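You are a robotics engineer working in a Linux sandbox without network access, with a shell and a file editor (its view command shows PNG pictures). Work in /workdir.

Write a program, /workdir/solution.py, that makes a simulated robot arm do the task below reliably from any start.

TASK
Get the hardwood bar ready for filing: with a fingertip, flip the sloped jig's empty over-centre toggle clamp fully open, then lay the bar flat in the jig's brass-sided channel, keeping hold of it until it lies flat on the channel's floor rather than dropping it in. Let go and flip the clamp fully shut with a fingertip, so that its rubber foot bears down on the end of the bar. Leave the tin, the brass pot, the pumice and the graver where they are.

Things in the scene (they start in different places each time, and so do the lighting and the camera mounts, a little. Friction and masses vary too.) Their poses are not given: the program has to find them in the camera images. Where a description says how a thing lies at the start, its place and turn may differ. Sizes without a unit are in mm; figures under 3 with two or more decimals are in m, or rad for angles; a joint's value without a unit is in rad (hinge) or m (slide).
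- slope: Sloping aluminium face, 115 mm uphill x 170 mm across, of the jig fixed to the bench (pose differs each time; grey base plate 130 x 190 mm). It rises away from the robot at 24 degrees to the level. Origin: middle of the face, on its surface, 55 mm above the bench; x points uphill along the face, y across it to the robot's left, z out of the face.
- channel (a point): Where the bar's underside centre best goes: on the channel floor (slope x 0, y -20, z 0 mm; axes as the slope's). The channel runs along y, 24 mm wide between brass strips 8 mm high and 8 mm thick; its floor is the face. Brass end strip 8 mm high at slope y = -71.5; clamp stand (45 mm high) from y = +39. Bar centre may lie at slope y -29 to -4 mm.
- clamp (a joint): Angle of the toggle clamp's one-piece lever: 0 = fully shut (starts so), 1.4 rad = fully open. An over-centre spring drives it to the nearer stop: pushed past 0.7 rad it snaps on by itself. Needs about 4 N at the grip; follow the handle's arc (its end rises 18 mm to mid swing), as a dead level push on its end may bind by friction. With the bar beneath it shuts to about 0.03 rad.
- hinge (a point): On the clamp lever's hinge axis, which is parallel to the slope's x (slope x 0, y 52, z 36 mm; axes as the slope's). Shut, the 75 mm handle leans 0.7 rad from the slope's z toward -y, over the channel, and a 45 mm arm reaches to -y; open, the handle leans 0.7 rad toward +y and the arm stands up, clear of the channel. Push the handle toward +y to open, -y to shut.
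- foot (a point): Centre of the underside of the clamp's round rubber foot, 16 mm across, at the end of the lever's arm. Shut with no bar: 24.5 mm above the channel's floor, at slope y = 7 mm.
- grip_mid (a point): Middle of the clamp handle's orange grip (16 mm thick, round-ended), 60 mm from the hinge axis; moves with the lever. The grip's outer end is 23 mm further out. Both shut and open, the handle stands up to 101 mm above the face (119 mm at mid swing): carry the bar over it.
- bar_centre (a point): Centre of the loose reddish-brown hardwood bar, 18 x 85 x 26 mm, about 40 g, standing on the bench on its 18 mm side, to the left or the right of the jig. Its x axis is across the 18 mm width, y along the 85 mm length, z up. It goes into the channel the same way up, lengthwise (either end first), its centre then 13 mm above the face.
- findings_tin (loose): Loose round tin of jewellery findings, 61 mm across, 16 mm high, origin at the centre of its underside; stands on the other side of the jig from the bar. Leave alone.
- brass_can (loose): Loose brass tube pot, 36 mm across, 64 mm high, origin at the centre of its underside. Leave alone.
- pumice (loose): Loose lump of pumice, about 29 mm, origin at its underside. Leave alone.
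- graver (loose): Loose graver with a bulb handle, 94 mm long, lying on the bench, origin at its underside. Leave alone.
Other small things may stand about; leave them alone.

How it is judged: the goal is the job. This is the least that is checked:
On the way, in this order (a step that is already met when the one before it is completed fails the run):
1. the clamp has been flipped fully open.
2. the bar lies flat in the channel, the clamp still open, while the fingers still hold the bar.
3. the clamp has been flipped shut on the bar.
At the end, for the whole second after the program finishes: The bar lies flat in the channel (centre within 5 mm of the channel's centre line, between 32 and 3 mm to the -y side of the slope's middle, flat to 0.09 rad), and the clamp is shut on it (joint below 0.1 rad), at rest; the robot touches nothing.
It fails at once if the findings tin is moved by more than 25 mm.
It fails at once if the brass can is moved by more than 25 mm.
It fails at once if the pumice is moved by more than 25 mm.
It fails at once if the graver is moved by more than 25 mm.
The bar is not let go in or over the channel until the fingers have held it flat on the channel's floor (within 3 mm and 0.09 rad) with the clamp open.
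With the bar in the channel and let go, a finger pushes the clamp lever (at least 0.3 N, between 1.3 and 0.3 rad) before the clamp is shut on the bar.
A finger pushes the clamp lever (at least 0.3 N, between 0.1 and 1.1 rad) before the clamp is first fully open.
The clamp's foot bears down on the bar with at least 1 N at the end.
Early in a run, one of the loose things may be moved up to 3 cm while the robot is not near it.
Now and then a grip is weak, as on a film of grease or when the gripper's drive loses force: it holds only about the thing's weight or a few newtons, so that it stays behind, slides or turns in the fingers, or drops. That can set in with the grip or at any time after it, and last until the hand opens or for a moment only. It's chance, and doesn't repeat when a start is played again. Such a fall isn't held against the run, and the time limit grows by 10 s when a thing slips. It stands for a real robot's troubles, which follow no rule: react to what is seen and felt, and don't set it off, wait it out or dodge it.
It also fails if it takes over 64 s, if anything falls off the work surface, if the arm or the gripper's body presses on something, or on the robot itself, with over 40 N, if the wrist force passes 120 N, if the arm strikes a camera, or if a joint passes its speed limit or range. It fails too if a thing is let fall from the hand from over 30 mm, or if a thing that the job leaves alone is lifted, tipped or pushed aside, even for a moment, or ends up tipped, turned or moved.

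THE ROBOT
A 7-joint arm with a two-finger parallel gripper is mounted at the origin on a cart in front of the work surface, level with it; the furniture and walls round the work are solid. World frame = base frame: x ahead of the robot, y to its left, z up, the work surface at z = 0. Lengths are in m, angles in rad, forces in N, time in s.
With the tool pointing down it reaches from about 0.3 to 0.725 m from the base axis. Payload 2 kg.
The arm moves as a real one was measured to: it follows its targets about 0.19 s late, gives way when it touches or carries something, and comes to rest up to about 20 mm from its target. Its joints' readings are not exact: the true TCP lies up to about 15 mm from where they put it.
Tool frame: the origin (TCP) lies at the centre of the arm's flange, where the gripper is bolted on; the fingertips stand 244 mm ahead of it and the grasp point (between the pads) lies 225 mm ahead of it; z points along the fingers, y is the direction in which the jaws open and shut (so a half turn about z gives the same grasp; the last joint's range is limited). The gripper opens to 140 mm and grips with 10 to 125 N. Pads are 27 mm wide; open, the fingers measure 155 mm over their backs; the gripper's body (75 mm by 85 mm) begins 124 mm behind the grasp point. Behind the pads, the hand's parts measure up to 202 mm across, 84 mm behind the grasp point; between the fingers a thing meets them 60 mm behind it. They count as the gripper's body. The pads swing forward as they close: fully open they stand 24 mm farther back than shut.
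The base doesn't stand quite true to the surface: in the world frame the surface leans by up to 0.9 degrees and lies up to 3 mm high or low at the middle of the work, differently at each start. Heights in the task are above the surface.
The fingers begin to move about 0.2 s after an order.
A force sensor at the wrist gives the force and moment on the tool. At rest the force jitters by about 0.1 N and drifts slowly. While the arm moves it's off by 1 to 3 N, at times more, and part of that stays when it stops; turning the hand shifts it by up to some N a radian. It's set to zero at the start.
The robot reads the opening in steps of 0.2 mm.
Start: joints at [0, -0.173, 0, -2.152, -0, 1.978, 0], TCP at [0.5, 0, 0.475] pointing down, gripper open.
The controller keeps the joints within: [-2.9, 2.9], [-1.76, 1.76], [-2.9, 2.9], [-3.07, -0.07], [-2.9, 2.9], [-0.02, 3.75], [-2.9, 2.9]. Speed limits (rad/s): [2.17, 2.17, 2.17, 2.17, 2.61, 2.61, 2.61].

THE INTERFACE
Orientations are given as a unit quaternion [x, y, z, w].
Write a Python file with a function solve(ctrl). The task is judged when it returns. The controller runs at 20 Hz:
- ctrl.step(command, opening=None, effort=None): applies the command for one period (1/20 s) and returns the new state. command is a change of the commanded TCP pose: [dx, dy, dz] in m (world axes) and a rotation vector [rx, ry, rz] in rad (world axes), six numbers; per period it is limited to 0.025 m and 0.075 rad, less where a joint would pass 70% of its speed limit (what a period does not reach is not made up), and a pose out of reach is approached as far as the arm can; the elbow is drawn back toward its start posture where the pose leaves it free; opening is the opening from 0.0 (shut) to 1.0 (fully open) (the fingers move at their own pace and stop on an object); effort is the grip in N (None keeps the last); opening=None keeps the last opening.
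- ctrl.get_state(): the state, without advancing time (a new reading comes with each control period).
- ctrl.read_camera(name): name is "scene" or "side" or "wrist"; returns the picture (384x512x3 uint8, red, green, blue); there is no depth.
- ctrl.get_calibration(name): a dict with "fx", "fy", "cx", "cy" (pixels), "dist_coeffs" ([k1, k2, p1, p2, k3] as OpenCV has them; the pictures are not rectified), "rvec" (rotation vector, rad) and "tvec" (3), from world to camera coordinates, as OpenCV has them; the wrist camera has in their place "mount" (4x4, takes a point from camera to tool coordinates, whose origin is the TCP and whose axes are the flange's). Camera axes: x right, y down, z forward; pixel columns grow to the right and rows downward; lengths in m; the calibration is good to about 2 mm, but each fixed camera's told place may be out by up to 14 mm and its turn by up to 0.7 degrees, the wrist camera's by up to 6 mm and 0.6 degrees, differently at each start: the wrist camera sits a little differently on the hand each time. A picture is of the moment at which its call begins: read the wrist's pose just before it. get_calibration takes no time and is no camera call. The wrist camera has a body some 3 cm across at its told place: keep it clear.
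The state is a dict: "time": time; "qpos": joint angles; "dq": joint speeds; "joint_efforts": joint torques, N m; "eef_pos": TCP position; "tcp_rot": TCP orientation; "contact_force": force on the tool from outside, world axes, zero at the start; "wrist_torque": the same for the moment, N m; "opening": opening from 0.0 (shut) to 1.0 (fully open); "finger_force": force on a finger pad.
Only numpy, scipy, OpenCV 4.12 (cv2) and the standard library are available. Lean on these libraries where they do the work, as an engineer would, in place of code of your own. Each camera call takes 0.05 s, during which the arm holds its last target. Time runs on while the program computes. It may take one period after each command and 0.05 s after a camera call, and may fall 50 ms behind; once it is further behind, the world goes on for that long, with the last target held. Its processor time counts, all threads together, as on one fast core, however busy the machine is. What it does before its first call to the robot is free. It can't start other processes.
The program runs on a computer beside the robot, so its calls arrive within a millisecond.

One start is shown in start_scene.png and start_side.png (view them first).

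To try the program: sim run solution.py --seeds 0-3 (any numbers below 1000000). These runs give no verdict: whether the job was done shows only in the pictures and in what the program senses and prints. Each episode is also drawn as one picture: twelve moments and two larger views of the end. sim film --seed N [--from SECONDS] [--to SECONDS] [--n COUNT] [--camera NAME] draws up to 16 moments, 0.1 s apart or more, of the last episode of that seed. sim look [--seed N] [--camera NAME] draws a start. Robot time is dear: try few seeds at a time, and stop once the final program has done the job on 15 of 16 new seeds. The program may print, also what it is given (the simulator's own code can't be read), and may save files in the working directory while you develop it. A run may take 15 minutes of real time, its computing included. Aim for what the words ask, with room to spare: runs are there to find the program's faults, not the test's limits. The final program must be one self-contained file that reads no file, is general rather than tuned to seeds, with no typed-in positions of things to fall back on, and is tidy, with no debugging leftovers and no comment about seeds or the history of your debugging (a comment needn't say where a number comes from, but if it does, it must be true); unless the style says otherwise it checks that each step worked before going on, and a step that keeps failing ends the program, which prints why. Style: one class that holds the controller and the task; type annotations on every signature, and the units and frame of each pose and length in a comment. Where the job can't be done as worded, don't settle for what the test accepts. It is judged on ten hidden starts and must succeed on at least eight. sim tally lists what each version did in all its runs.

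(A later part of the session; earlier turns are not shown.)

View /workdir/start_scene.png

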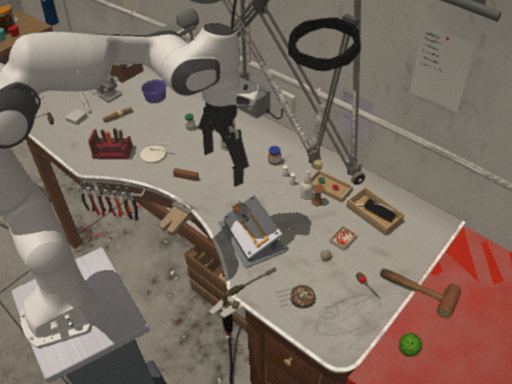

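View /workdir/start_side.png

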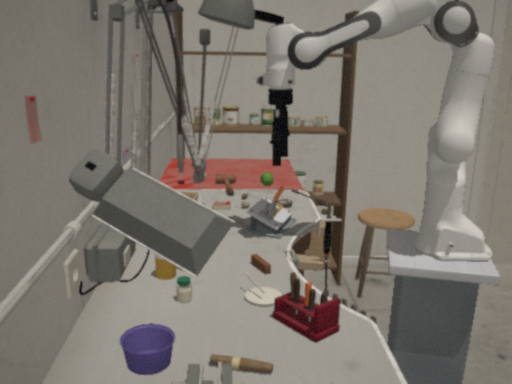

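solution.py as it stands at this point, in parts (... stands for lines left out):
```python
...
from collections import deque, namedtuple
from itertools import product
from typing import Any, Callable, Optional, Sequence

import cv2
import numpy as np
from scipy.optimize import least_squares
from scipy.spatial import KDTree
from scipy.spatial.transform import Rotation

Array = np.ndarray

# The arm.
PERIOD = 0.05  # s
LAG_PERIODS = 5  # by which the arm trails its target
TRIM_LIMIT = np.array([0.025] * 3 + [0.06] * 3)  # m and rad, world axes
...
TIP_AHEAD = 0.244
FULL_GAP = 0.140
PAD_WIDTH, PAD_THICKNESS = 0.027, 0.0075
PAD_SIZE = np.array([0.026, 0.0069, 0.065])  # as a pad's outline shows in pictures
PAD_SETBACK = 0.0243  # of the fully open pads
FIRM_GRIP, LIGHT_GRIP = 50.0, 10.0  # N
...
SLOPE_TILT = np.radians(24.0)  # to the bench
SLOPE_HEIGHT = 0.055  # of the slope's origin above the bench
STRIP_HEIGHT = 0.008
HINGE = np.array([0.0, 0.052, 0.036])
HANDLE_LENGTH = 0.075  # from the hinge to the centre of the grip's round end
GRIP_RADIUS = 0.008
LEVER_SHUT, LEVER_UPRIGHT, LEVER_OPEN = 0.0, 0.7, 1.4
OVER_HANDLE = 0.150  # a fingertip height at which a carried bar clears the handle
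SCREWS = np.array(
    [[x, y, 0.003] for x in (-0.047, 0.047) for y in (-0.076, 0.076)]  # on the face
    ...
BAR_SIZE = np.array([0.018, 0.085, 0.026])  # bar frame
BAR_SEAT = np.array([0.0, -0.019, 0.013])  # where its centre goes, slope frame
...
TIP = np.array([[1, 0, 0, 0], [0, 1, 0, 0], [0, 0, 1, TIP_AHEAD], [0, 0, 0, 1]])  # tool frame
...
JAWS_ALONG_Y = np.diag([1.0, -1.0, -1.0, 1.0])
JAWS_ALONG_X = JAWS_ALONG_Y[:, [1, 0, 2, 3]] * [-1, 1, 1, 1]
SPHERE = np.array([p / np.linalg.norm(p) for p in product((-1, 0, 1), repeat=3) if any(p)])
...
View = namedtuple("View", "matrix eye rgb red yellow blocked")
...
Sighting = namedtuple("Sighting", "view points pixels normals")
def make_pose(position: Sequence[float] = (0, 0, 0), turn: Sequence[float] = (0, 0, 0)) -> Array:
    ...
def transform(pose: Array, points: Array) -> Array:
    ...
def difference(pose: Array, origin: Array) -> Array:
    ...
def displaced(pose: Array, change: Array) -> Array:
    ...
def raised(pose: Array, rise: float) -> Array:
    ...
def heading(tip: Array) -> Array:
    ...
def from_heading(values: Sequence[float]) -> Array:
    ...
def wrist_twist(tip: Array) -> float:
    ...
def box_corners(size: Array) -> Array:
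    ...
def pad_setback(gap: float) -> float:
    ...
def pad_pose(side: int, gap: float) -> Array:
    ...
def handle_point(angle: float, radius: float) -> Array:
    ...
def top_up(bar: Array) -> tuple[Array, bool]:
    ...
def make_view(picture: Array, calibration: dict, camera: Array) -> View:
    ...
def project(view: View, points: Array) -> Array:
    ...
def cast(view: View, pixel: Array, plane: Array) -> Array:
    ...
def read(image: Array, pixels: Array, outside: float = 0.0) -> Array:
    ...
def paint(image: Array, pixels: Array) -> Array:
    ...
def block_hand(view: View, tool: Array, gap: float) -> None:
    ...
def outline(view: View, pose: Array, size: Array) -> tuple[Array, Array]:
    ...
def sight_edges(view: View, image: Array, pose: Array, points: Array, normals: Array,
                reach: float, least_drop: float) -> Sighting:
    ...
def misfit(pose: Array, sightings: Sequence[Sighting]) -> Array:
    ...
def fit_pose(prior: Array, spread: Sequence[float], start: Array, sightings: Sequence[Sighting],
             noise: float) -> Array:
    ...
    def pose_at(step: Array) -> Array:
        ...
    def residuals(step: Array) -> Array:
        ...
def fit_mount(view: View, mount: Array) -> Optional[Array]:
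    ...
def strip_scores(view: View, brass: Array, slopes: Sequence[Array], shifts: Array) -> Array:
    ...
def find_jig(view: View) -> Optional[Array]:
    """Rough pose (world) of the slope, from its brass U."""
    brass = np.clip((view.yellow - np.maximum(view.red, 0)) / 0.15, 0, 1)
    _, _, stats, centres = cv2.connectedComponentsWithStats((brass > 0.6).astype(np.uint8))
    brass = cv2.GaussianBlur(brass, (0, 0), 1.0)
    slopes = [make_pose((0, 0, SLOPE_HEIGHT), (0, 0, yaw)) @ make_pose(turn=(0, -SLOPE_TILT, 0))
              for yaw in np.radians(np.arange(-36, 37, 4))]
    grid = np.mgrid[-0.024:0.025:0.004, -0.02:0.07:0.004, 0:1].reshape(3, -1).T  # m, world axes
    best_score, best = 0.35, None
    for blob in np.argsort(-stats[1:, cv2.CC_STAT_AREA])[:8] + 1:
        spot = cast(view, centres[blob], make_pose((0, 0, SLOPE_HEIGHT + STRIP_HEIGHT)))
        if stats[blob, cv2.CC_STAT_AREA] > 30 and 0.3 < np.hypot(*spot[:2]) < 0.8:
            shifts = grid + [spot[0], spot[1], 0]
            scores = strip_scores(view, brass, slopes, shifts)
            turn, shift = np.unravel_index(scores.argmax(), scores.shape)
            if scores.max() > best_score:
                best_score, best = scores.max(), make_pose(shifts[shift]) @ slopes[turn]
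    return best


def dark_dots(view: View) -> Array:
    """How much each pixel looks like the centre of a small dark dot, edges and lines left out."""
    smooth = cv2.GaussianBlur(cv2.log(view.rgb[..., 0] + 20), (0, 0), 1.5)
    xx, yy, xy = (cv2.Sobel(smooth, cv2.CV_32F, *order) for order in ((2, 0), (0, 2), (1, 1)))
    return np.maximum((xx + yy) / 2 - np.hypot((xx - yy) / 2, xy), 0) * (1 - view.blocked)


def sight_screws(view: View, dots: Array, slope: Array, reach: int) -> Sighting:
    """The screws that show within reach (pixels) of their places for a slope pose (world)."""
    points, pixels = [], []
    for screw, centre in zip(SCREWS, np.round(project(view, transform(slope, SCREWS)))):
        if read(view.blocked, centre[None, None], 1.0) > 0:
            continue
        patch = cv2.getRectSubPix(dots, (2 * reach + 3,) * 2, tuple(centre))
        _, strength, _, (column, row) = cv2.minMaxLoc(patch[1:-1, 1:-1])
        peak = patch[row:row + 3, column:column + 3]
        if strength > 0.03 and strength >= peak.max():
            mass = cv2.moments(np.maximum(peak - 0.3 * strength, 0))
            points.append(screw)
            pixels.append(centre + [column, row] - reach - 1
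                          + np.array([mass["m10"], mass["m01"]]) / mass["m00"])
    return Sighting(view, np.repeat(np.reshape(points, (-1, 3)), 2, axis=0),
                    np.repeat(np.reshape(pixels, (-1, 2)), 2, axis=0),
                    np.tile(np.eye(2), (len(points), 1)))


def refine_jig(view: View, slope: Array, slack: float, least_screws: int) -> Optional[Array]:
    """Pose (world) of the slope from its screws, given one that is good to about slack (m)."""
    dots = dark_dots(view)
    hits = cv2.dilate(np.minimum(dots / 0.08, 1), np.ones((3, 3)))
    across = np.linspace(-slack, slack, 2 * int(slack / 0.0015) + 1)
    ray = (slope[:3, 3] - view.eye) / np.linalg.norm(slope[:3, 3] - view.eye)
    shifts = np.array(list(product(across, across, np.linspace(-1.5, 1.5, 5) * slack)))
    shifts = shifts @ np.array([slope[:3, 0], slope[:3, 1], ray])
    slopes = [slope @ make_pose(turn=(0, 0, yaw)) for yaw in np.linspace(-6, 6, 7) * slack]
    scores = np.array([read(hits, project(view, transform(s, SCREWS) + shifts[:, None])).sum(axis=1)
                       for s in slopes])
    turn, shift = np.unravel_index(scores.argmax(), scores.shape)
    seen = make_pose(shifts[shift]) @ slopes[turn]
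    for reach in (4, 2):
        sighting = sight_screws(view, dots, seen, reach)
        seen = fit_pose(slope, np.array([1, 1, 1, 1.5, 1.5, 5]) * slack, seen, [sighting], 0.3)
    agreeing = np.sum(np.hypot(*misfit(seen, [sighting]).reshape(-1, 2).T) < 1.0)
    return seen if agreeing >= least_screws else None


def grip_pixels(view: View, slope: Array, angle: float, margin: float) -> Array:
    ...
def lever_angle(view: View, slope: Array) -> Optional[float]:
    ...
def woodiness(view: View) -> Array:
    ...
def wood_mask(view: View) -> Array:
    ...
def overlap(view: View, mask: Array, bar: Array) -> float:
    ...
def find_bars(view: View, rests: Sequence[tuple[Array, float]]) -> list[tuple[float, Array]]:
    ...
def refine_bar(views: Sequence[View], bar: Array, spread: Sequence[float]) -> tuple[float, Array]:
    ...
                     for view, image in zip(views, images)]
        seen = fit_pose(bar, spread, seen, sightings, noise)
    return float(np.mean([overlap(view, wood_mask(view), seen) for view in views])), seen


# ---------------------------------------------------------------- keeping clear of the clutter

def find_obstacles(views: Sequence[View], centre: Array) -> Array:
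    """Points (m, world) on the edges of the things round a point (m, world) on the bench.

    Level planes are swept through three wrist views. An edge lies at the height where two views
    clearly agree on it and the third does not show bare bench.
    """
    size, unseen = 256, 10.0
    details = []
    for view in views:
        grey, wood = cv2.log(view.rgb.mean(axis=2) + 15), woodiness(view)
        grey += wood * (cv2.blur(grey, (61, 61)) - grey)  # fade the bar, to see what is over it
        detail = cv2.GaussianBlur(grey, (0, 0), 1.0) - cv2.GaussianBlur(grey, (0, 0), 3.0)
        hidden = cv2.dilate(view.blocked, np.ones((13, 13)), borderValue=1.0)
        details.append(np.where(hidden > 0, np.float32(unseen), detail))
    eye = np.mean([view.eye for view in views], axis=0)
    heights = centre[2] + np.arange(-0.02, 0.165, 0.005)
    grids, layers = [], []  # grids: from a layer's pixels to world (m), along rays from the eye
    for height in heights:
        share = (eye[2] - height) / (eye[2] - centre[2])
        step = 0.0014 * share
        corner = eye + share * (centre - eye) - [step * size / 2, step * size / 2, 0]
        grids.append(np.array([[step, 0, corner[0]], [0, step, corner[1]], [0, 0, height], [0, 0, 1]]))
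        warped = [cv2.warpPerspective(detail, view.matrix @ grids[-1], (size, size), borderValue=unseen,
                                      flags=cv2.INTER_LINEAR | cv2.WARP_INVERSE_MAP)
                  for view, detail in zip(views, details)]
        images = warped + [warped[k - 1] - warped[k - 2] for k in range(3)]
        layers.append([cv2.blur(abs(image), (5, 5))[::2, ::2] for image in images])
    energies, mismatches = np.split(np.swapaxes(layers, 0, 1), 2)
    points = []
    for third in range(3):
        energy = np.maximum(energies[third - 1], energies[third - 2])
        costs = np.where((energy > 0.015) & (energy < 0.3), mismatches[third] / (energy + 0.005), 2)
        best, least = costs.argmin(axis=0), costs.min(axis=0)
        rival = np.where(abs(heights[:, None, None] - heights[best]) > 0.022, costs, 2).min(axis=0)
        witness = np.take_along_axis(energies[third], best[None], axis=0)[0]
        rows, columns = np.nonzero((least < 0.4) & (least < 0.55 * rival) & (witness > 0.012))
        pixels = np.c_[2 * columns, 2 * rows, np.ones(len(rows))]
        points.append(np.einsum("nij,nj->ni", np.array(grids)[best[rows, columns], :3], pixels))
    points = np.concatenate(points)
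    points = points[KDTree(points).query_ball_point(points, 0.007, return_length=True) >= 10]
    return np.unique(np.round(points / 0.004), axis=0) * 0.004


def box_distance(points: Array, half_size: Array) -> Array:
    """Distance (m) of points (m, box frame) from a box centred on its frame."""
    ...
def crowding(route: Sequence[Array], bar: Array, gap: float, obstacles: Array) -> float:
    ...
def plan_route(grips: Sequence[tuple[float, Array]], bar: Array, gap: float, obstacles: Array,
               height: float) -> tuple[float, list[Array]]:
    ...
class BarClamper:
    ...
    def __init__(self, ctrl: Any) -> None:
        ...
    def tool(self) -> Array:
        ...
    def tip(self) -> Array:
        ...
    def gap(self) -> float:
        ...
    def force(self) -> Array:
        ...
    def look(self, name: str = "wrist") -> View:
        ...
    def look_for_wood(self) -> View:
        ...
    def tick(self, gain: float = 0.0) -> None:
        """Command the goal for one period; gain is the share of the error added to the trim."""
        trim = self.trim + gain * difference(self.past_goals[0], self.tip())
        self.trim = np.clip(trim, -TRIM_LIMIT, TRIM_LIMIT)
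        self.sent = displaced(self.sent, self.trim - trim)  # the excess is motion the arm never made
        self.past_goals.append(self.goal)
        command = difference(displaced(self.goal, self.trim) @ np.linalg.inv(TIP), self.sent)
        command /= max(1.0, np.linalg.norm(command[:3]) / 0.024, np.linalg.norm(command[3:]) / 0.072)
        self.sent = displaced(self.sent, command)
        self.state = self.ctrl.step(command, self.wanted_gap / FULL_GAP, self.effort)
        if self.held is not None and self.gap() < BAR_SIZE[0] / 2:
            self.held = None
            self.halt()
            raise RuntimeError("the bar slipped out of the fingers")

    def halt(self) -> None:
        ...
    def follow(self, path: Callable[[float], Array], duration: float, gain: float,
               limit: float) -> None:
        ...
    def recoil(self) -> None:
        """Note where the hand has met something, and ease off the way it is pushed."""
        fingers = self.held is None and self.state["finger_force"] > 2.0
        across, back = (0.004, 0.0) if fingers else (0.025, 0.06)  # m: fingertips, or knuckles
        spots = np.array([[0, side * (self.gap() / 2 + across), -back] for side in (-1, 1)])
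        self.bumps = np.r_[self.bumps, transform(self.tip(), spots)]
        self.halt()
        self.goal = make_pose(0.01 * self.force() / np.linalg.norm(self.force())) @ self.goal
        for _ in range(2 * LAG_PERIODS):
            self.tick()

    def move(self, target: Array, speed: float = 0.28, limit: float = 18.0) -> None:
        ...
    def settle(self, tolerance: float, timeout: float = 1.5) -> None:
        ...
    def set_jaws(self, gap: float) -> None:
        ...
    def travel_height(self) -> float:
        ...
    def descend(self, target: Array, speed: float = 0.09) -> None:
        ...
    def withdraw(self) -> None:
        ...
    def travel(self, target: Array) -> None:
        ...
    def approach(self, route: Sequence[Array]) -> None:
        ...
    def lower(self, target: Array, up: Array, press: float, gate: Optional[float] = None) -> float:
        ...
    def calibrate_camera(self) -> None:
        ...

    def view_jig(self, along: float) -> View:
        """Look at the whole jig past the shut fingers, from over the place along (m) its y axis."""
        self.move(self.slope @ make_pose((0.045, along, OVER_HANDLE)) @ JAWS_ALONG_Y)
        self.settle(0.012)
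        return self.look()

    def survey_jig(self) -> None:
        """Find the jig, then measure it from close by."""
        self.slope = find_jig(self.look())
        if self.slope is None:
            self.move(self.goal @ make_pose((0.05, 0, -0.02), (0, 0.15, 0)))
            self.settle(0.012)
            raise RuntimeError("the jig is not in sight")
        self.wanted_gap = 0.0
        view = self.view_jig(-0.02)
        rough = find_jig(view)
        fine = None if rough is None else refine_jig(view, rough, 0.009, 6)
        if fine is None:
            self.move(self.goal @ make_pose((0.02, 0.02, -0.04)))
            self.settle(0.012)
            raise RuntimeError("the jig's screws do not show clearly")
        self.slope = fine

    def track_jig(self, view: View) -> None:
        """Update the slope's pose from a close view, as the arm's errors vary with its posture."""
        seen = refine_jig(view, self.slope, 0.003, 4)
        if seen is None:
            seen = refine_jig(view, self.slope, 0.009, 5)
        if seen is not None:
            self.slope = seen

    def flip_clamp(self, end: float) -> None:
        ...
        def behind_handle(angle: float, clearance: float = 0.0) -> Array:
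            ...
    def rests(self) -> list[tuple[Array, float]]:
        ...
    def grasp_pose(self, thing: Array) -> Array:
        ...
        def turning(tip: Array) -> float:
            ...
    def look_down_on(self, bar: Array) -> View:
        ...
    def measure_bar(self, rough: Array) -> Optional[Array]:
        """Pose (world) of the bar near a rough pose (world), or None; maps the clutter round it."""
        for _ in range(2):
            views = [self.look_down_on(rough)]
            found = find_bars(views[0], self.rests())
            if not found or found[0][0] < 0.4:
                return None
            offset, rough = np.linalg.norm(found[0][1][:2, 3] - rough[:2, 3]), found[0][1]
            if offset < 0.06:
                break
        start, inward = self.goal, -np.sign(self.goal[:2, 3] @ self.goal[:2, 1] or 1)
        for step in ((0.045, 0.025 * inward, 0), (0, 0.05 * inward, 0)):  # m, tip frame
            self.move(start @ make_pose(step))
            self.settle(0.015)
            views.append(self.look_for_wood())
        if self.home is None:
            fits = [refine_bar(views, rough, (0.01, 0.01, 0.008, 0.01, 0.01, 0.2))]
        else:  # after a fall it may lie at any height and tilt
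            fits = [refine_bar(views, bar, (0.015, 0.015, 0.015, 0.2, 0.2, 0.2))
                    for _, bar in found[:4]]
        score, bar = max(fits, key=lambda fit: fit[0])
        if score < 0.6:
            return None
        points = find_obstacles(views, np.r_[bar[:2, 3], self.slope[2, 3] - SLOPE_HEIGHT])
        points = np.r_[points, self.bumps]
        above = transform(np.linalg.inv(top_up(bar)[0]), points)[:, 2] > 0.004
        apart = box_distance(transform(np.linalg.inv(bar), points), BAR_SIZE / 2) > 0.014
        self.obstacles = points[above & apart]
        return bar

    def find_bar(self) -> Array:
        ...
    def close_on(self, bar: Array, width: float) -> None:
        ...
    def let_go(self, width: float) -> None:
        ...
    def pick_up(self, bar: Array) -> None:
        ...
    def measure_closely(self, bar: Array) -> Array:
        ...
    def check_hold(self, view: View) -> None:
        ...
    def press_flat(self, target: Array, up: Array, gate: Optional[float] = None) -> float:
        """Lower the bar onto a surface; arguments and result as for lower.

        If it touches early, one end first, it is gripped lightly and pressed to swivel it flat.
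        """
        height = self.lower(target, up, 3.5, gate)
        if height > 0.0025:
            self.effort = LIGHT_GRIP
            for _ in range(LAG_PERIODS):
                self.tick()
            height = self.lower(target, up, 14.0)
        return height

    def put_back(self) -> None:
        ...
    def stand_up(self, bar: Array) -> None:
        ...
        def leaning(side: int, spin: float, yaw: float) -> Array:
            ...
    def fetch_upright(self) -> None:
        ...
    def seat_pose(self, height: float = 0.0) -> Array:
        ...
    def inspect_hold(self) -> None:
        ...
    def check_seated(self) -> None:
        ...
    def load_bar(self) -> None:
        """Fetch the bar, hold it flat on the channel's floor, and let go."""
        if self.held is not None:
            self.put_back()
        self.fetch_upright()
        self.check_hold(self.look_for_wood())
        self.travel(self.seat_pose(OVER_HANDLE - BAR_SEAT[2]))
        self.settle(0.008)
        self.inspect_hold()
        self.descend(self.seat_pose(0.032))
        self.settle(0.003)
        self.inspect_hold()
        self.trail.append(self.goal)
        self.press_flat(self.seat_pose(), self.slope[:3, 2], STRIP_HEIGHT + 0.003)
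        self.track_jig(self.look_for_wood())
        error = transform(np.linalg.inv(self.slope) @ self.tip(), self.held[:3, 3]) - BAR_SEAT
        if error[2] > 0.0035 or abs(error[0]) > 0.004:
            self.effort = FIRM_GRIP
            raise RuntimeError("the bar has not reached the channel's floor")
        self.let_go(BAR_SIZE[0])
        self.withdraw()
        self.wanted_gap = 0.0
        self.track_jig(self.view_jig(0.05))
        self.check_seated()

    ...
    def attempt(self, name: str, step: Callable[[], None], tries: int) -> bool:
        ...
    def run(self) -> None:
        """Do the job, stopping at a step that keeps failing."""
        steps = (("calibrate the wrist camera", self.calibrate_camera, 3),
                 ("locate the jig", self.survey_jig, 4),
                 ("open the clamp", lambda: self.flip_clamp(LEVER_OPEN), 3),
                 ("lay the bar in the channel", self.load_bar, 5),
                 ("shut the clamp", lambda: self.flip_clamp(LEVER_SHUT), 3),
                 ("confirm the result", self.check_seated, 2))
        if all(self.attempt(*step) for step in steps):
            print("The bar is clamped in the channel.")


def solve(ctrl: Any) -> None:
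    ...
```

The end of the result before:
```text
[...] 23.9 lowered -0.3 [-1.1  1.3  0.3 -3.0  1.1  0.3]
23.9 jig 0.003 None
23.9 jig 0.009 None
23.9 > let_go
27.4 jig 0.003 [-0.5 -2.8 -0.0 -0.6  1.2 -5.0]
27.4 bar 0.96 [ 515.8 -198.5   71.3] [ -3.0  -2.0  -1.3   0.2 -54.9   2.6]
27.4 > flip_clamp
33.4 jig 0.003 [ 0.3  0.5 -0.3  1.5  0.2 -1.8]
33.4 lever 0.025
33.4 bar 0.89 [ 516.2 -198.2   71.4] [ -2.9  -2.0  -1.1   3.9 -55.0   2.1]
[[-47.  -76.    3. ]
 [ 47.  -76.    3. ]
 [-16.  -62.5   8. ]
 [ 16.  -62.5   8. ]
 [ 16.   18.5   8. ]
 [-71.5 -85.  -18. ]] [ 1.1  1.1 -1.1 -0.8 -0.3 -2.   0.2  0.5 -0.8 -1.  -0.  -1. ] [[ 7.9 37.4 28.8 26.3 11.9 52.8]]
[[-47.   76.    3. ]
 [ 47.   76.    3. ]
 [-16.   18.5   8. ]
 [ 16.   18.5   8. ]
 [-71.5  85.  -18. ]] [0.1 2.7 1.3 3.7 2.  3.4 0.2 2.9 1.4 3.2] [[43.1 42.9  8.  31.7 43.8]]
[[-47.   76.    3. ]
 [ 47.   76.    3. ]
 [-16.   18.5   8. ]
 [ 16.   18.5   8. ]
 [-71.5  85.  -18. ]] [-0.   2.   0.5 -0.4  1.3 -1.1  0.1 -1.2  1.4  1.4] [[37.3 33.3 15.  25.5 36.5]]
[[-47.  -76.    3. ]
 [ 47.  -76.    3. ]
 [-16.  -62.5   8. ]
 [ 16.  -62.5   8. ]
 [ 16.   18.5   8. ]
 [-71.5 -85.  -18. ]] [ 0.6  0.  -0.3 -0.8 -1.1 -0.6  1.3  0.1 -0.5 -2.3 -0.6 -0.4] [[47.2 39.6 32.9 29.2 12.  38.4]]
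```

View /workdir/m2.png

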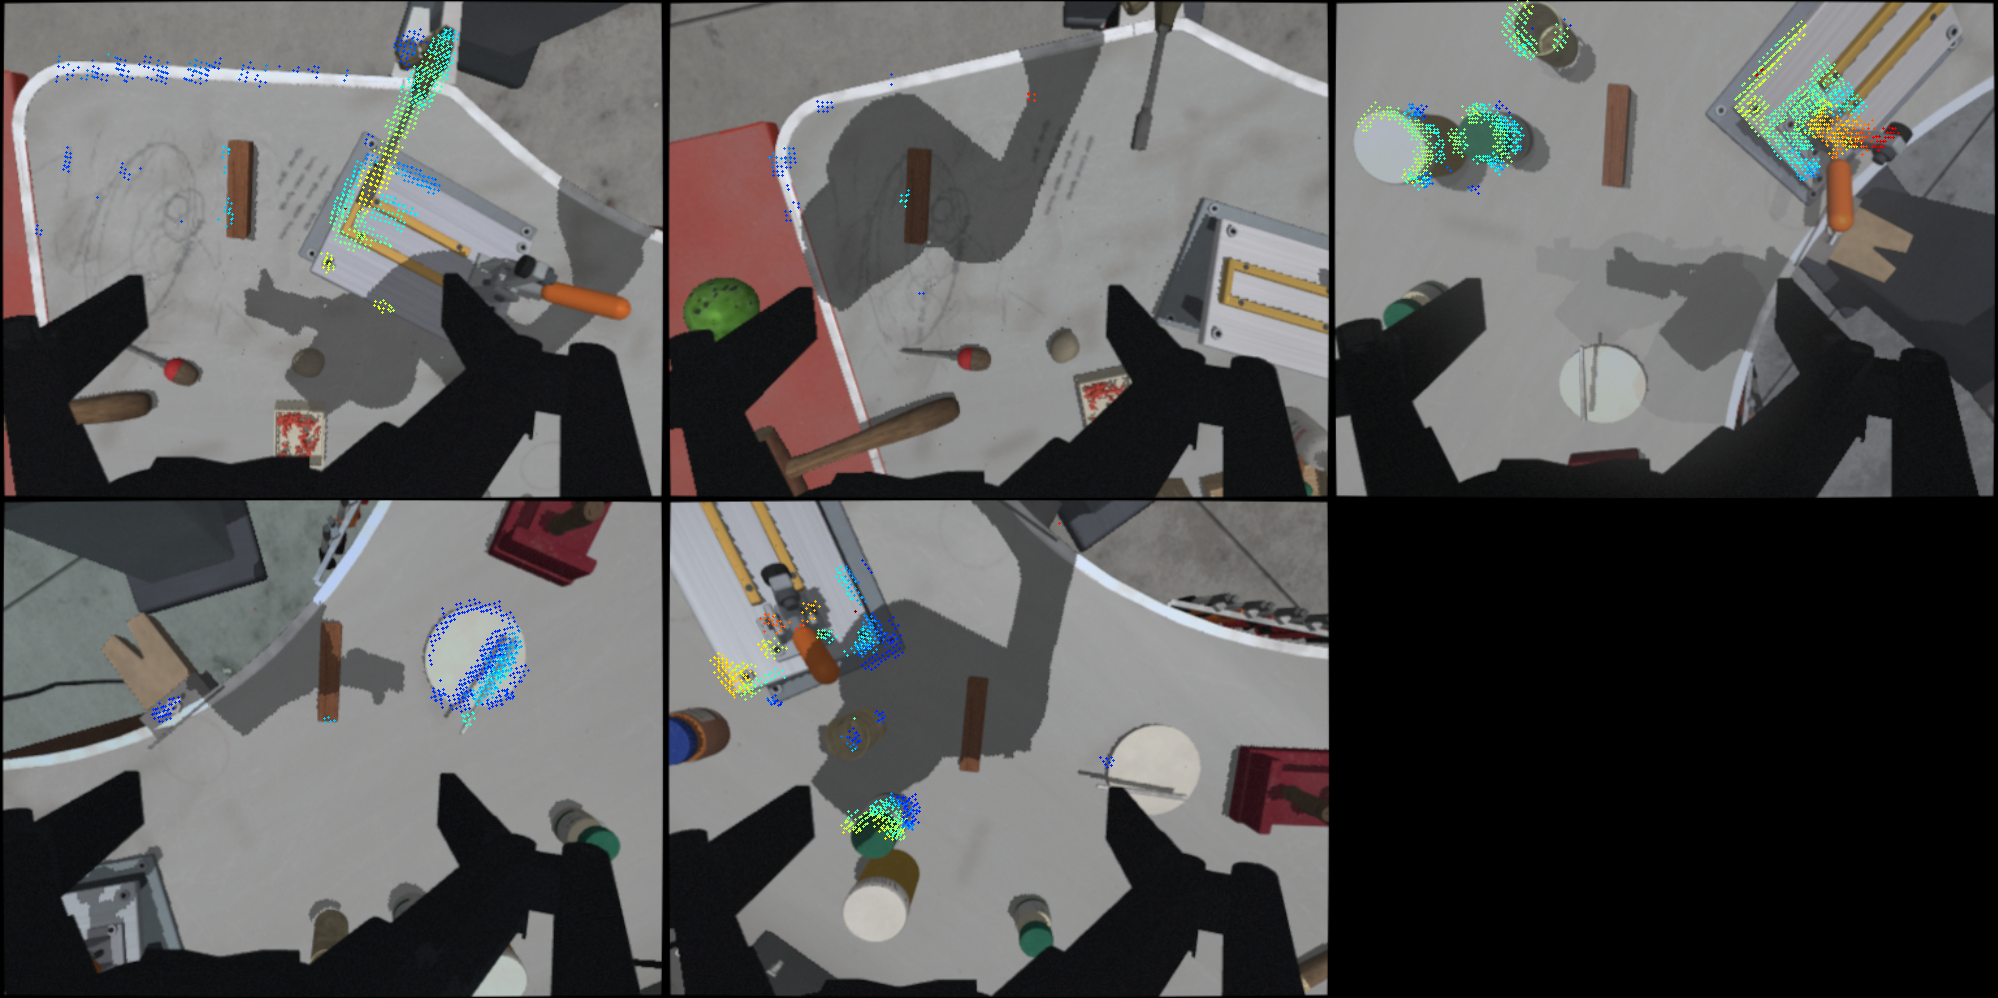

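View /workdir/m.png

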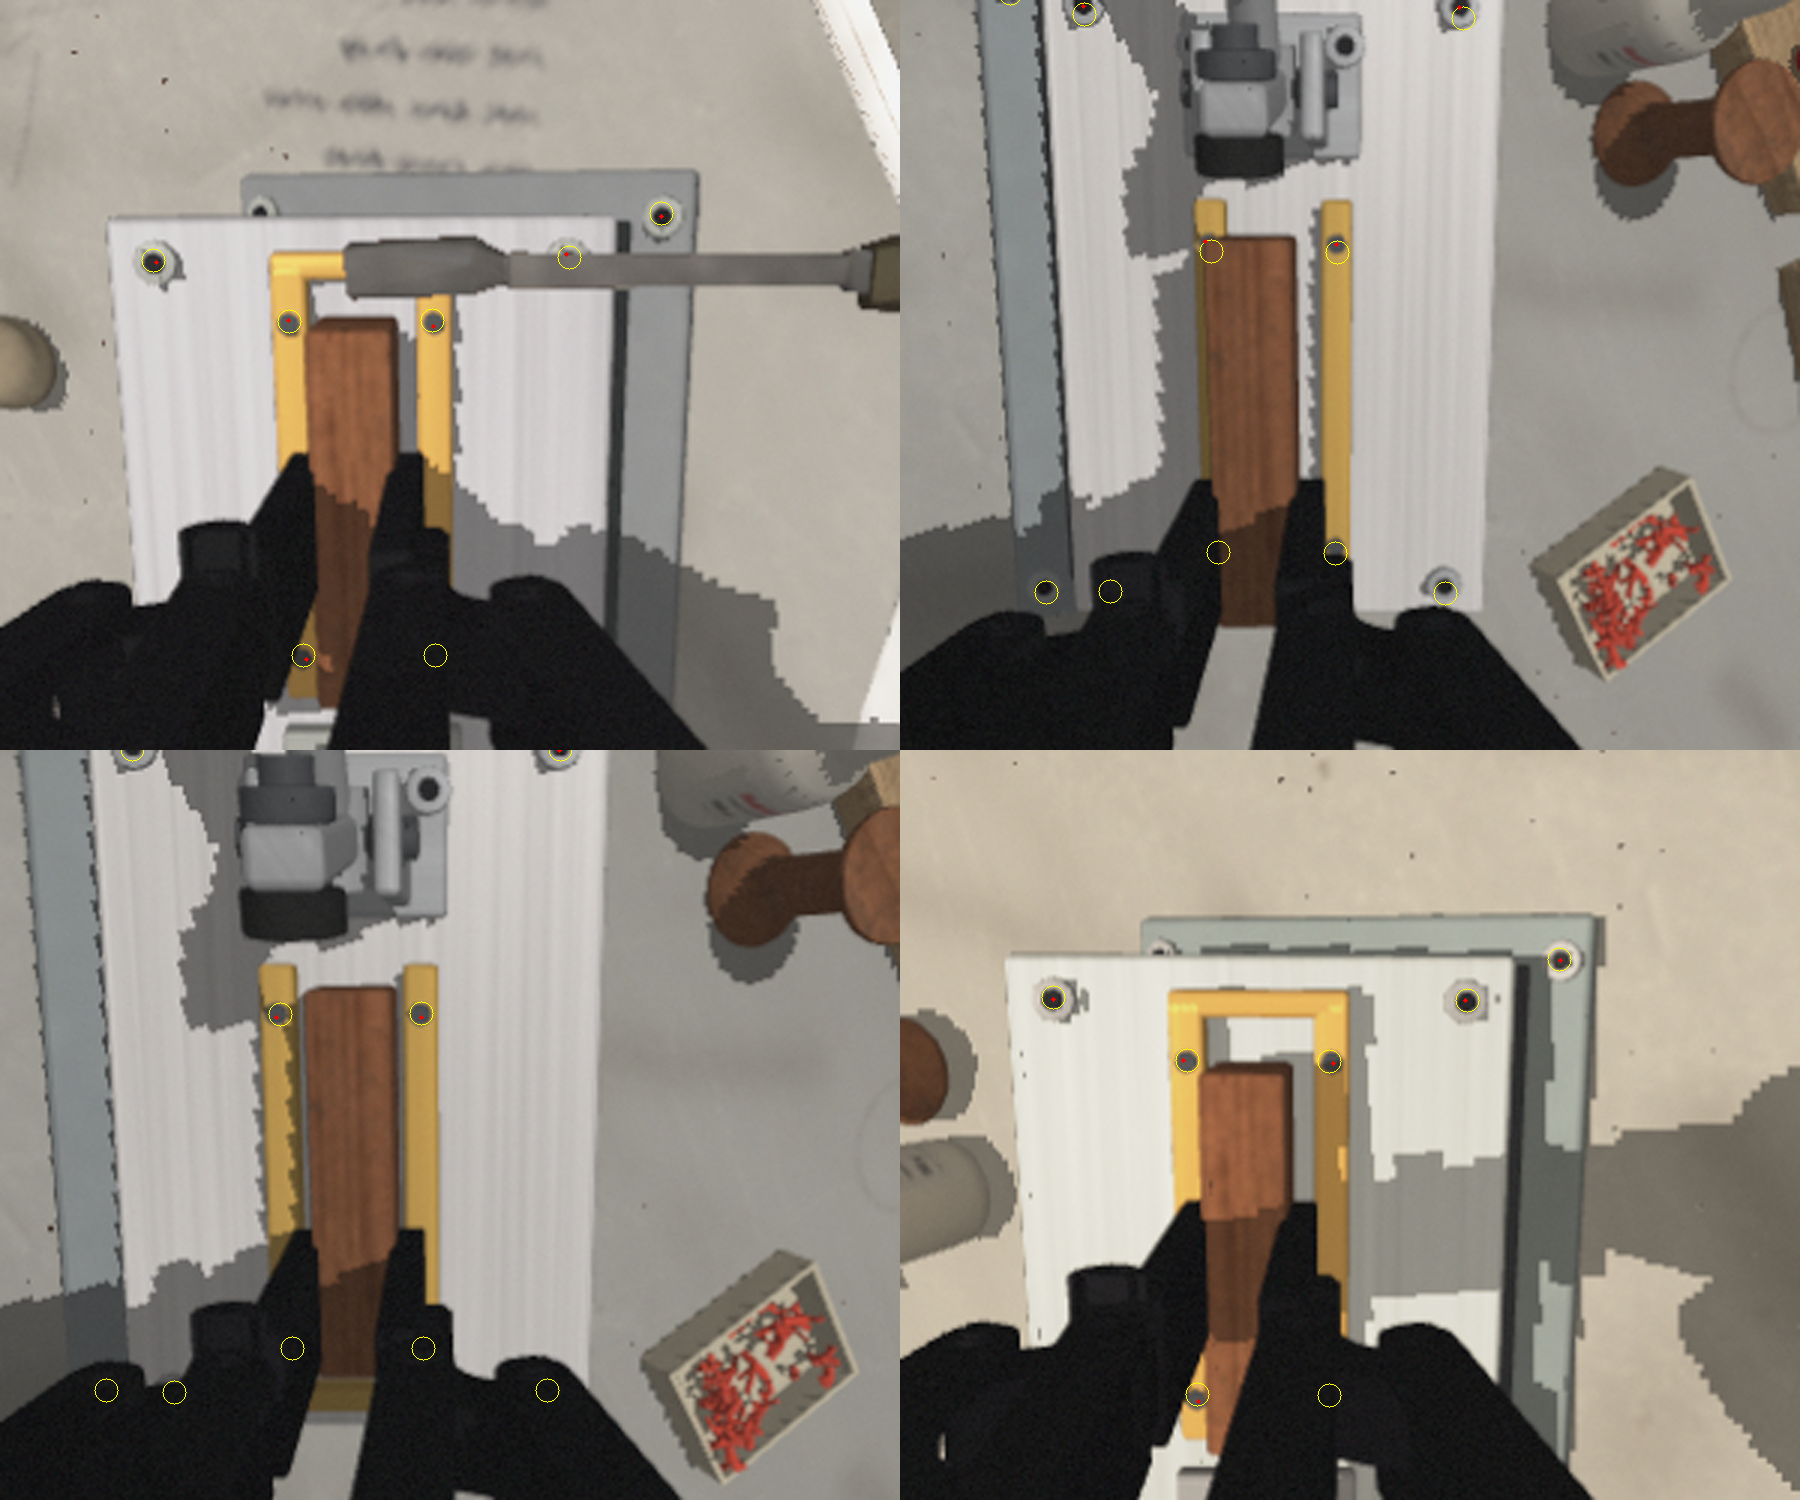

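```bash
cd /workdir; cat > scan2.py <<'E'
from solution import *
import pickle,subprocess,shutil,os
np.set_printoptions(precision=0,suppress=True)
cal,log,pics=pickle.load(open('d/probe.pkl','rb'));c=cal['wrist'];s=pics[0][1]
T=make_pose(s['eef_pos'],Rotation.from_quat(s['tcp_rot']).as_rotvec());A=[]
tor=np.linspace([.406,-.238,.06],[.503,-.252,.097],5)
for i in range(220):
    f=f'looks/wrist_{i}.png'
    if not os.path.exists(f): shutil.move(subprocess.check_output(f'sim look --seed {i} --camera wrist',shell=True,text=True).split()[1],f)
    im=cv2.imread(f)[:,:,::-1].copy();M=fit_mount(make_view(im,c,np.eye(4)),c['mount'])
    if M is None: print(i,'NO MOUNT');continue
    v=make_view(im,c,T@M);block_hand(v,T,.14);J=find_jig(v)
    if J is None: print(i,'NO JIG');continue
    yaw=np.degrees(np.arctan2(J[1,0],J[0,0]));A.append([*J[:2,3]*1e3,yaw])
    L=transform(np.linalg.inv(J),tor)*1e3
    if L[:,1].max()>-125: print(i,'jig',J[:2,3]*1e3,round(yaw),'torch in slope',L[-1],L[2])
    if i>=100:
      for sc,b in find_bars(v,[(make_pose((0,0,.018)),0)]):
        if sc>.6 and b[1,3]<-.18 and b[0,3]<.53: print('   bar',i,round(sc,2),b[:2,3]*1e3,round(np.degrees(np.arctan2(b[1,1],b[0,1]))%180))
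A=np.array(A);print(np.percentile(A,[0,2,10,50,90,98,100],axis=0))
E
OMP_NUM_THREADS=1 python3 scan2.py
```

```text
43 jig [580. -88.] 8 torch in slope [ -73. -152.   79.] [-124. -138.   81.]
45 jig [ 591. -109.] 8 torch in slope [ -81. -130.   82.] [-132. -116.   84.]
67 jig [ 530. -133.] -8 torch in slope [   8. -121.   43.] [ -45. -121.   46.]
70 jig [613. -89.] 12 torch in slope [-112. -136.   96.] [-162. -119.   98.]
72 jig [ 527. -186.] -12 torch in slope [  8. -69.  42.] [-44. -72.  45.]
73 jig [618. -92.] 12 torch in slope [-116. -132.   98.] [-166. -115.  100.]
113 jig [ 551. -146.] 0 torch in slope [ -27. -106.   58.] [-79. -99.  61.]
   bar 123 0.89 [ 523. -269.] 135
   bar 139 0.85 [ 473. -240.] 82
151 jig [ 625. -106.] 4 torch in slope [-104. -137.   92.] [-155. -127.   95.]
156 jig [ 500. -130.] -12 torch in slope [  43. -119.   27.] [  -9. -122.   30.]
163 jig [ 656. -104.] 8 torch in slope [-141. -125.  109.] [-191. -111.  111.]
166 jig [ 588. -146.] -12 torch in slope [ -39. -121.   63.] [ -91. -124.   66.]
   bar 197 0.88 [ 516. -274.] 22
   bar 199 0.88 [ 520. -247.] 52
202 jig [ 608. -120.] 4 torch in slope [ -87. -124.   85.] [-138. -114.   87.]
219 jig [668. -81.] 12 torch in slope [-163. -133.  119.] [-213. -116.  120.]
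[[ 500. -186.  -28.]
 [ 530. -128.  -16.]
 [ 546.  -91.  -12.]
 [ 603.  -11.    0.]
 [ 658.   78.   12.]
 [ 673.  143.   12.]
 [ 741.  383.   16.]]
```

```bash
cd /workdir; cat > scan3.py <<'E'
import solution
from solution import *
import pickle
np.set_printoptions(precision=0,suppress=True)
cal,log,pics=pickle.load(open('d/probe.pkl','rb'));c=cal['wrist'];s=pics[0][1]
T=make_pose(s['eef_pos'],Rotation.from_quat(s['tcp_rot']).as_rotvec());A=[]
f0=solution.strip_scores;S=[]
def f(*a):
    r=f0(*a);S.append(r.max());return r
solution.strip_scores=f
for i in range(220):
    im=cv2.imread(f'looks/wrist_{i}.png')[:,:,::-1].copy();M=fit_mount(make_view(im,c,np.eye(4)),c['mount'])
    v=make_view(im,c,T@M);block_hand(v,T,.14);S.clear();J=find_jig(v)
    A.append((round(max(S),2),i,J[:2,3]*1e3,round(np.degrees(np.arctan2(J[1,0],J[0,0]))),(np.sort(S)[::-1]*100)))
A.sort(key=lambda a:a[0])
for a in A[:14]+[a for a in A[14:] if a[2][0]>675 or abs(a[2][1])>135 or abs(a[3])>18]: print(*a)
im=[cv2.imread(f'looks/wrist_{a[1]}.png') for a in A[:6]]
cv2.imwrite('m.png',np.vstack([np.hstack(im[:3]),np.hstack(im[3:])]))
E
OMP_NUM_THREADS=1 python3 scan3.py
```

View /workdir/m.png

```text
0.41 35 [723. 383.] -8 [41. 38. 38. 31.]
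0.41 212 [741. 374.] -28 [41. 30. 29. 28. 28.]
0.42 114 [733. 372.] -24 [42. 34. 33. 33. 28.]
0.47 45 [ 591. -109.] 8 [47. 45. 40. 28.]
0.47 76 [600. 166.] 4 [47. 45. 43. 43. 31. 25. 16.]
0.48 166 [ 588. -146.] -12 [48. 45. 45. 44. 43. 41. 28. 15.]
0.49 120 [610. -91.] 0 [49. 49. 43. 30.]
0.53 170 [596. 153.] 12 [53. 52. 44. 30. 25. 24.]
0.54 146 [ 578. -100.] -8 [54. 54. 35. 26.  9.]
0.54 187 [ 627. -124.] -8 [54. 53. 32. 32. 26.]
0.57 202 [ 608. -120.] 4 [57. 56. 55. 52. 42. 29.  9.]
0.58 83 [ 618. -118.] -4 [58. 57. 53. 40. 30.]
0.61 121 [584. -87.] 0 [61. 60. 59. 59. 33. 30. 28.]
0.61 177 [ 544. -110.] 0 [61. 61. 40. 27. 24.]
0.69 113 [ 551. -146.] 0 [69. 69. 47. 40. 31.  5.]
0.69 147 [676.  89.] 0 [69. 43. 28.  9.]
0.81 72 [ 527. -186.] -12 [81. 78. 36. 30. 21.]
```

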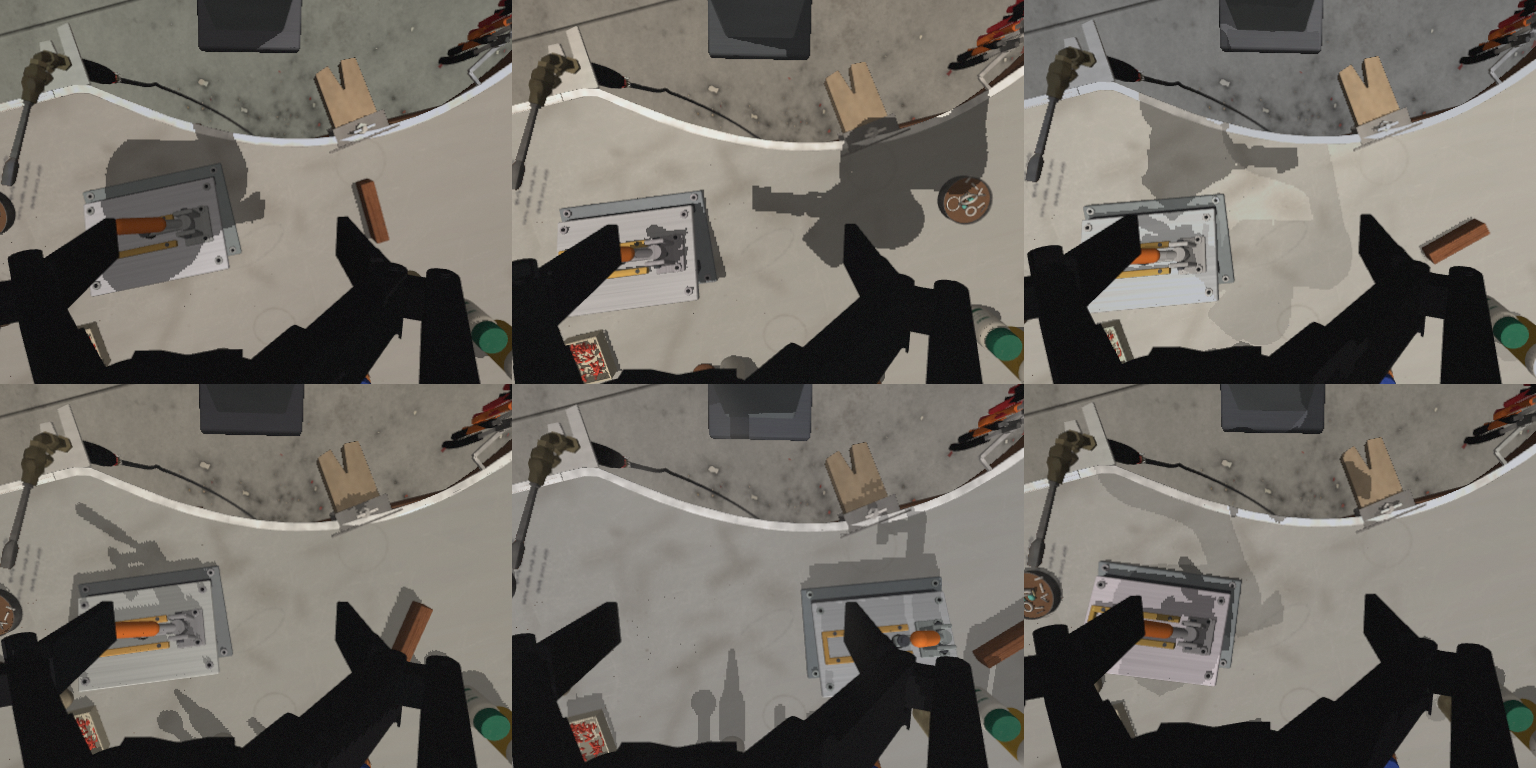

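```bash
cd /workdir; python3 - <<'E'
s=open('solution.py').read()
def rep(a,b):
    global s
    assert s.count(a)==1,(s.count(a),a); s=s.replace(a,b)
def between(a,b,new):
    global s
    i=s.index(a);j=s.index(b,i); s=s[:i]+new+s[j:]
rep("best_score, best = 0.35, None","best_score, best = 0.56, None")
between("def dark_dots(","def sight_screws(",'''def dark_dots(view: View, distance: float) -> Array:
    """How much each pixel looks like the centre of a screw's dark socket, distance (m) away."""
    sigma = np.clip(0.56 / distance, 1.3, 2.4)  # pixels
    smooth = cv2.GaussianBlur(cv2.log(view.rgb[..., 0] + 20), (0, 0), sigma) * sigma ** 2
    xx, yy, xy = (cv2.Sobel(smooth.astype(np.float32), cv2.CV_32F, *order)
                  for order in ((2, 0), (0, 2), (1, 1)))
    least_curvature = (xx + yy) / 2 - np.hypot((xx - yy) / 2, xy)  # small on edges and lines
    return np.maximum(least_curvature, 0) * (1 - view.blocked)


''')
rep("strength > 0.03","strength > 0.1")
rep('''    dots = dark_dots(view)
    hits = cv2.dilate(np.minimum(dots / 0.08, 1), np.ones((3, 3)))''','''    ray = slope[:3, 3] - view.eye
    dots = dark_dots(view, np.linalg.norm(ray))
    hits = cv2.dilate(np.minimum(dots / 0.3, 1), np.ones((3, 3)))''')
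rep("    ray = (slope[:3, 3] - view.eye) / np.linalg.norm(slope[:3, 3] - view.eye)\n","")
rep("slope[:3, 1], ray])","slope[:3, 1], ray / np.linalg.norm(ray)])")
between("    def survey_jig(","    def track_jig(",'''    def spot_jig(self) -> None:
        """Find the jig roughly, looking from further out if the fingers hide it."""
        start, self.wanted_gap = self.goal, 0.0
        self.slope = find_jig(self.start_views[-1])
        for aside in (0.0, 0.08, -0.08):  # m, tip frame
            if self.slope is None:
                self.move(start @ make_pose((0.12, aside, -0.01), (0, 0.25, 0)))
                self.settle(0.012)
                self.slope = find_jig(self.look())
        if self.slope is None:
            raise RuntimeError("the jig is not in sight")

    def survey_jig(self) -> None:
        """Measure the jig from close by."""
        view = self.view_jig(-0.02)
        rough = find_jig(view)
        fine = None if rough is None else refine_jig(view, rough, 0.009, 6)
        if fine is None:  # the next try sees it from another side, and in another light
            self.slope = (self.slope if rough is None else rough) @ make_pose((0.01, 0.02, 0))
            raise RuntimeError("the jig's screws do not show clearly")
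        self.slope = fine

''')
rep('''("locate the jig", self.survey_jig, 4),''','''("find the jig", self.spot_jig, 1),
                 ("measure the jig", self.survey_jig, 3),''')
rep('''        self.halt()
        for _ in range(LAG_PERIODS):
            self.tick()
        return float''','''        height = (self.tip()[:3, 3] - target[:3, 3]) @ up - 0.002  # keeps a light pressure
        self.goal = make_pose(up * height) @ target
        for _ in range(LAG_PERIODS):
            self.tick()
        return float''')
rep("if height > 0.0025:","if height > 0.003:")
rep("error[2] > 0.0035 or","error[2] > 0.005 or")
rep('''        above = transform(np.linalg.inv(top_up(bar)[0]), points)[:, 2] > 0.004
        apart = box_distance(transform(np.linalg.inv(bar), points), BAR_SIZE / 2) > 0.014
        self.obstacles = points[above & apart]
''','''        above = transform(np.linalg.inv(top_up(bar)[0]), points)[:, 2] > 0.004
        self.obstacles = points[above]
''')
rep('''        points = find_obstacles(views, np.r_[bar[:2, 3], self.slope[2, 3] - SLOPE_HEIGHT])
        points = np.r_[points, self.bumps]
''','''        points = np.r_[find_obstacles(views, bar, self.slope[2, 3] - SLOPE_HEIGHT), self.bumps]
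''')
rep('''def find_obstacles(views: Sequence[View], centre: Array) -> Array:
    """Points (m, world) on the edges of the things round a point (m, world) on the bench.
''','''def find_obstacles(views: Sequence[View], bar: Array, bench: float) -> Array:
    """Points (m, world) on the edges of things round the bar's pose and the bench's height (world).
''')
rep("    size, unseen = 256, 10.0\n","    size, unseen, centre = 256, 10.0, np.r_[bar[:2, 3], bench]\n")
rep('''    points = np.concatenate(points)
    points = points[KDTree''','''    points = np.concatenate(points)
    on_bar = np.zeros(len(points))
    for view in views:
        corners = project(view, transform(bar, box_corners(BAR_SIZE + 0.008)))
        on_bar += Delaunay(corners).find_simplex(project(view, points)) >= 0
    points = points[on_bar < 2]
    points = points[KDTree''')
rep("import KDTree","import Delaunay, KDTree")
open('solution.py','w').write(s)
E
cat > t7.py <<'E'
import solution
from solution import *
import pickle,glob
np.set_printoptions(precision=2,suppress=True,linewidth=170)
def tool(s): return make_pose(s['eef_pos'],Rotation.from_quat(s['tcp_rot']).as_rotvec())
obs=[];fail=0
for f in glob.glob('d/r_*.pkl'):
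    cal,log,pics=pickle.load(open(f,'rb'))
    for n,s,im,M,J,H in pics:
        if n!='wrist' or J is None or s['time']<3: continue
        if np.linalg.norm(transform(np.linalg.inv(J),transform(tool(s)@TIP,np.zeros(3)))[:2])>.1: continue
        v=make_view(im,cal['wrist'],tool(s)@M);block_hand(v,tool(s),s['opening']*.14)
        r=refine_jig(v,J,.003,4)
        if r is None: fail+=1;print(f,s['time']);continue
        g=sight_screws(v,dark_dots(v,np.linalg.norm(r[:3,3]-v.eye)),r,2)
        idx=np.array([np.argmin(abs(SCREWS-p).sum(1)) for p in g.points]);obs.append((r,g,idx))
print(len(obs),fail)
def model(p):
    return np.array([[x,y,p[0]] for x in(-47,47) for y in(-76,76)]+[[x,y,8.2] for x in(-p[1],p[1]) for y in p[2:4]]+[[p[4],y,p[6]] for y in(-p[5],p[5])])/1e3
p=np.array([3,16,-62.5,18.5,-71.5,85,-18])
def res(z):
    S=model(z[:7]);r=np.concatenate([misfit(T@make_pose(x[:3],x[3:]),[g._replace(points=S[i])]) for (T,g,i),x in zip(obs,z[7:].reshape(-1,6)*1e-3)])/.3
    return np.r_[r/(1+r*r/4)**.35,(z[7:].reshape(-1,6)/[5,5,5,8,8,20]).ravel()]
z0=np.r_[p,np.zeros(6*len(obs))];print(np.median(abs(res(z0)[:-6*len(obs)]))*.3)
z=least_squares(res,z0,max_nfev=10).x;print(z[:7],np.median(abs(res(z)[:-6*len(obs)]))*.3,z[7:].reshape(-1,6).mean(0))
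E
OMP_NUM_THREADS=1 python3 t7.py
```

```text
60 0
0.16646550269183744
[  2.98  16.36 -62.83  18.28 -71.59  85.19 -17.51] 0.10703853795590254 [ 0.01  0.13 -0.74 -1.75 -1.62  0.32]
```

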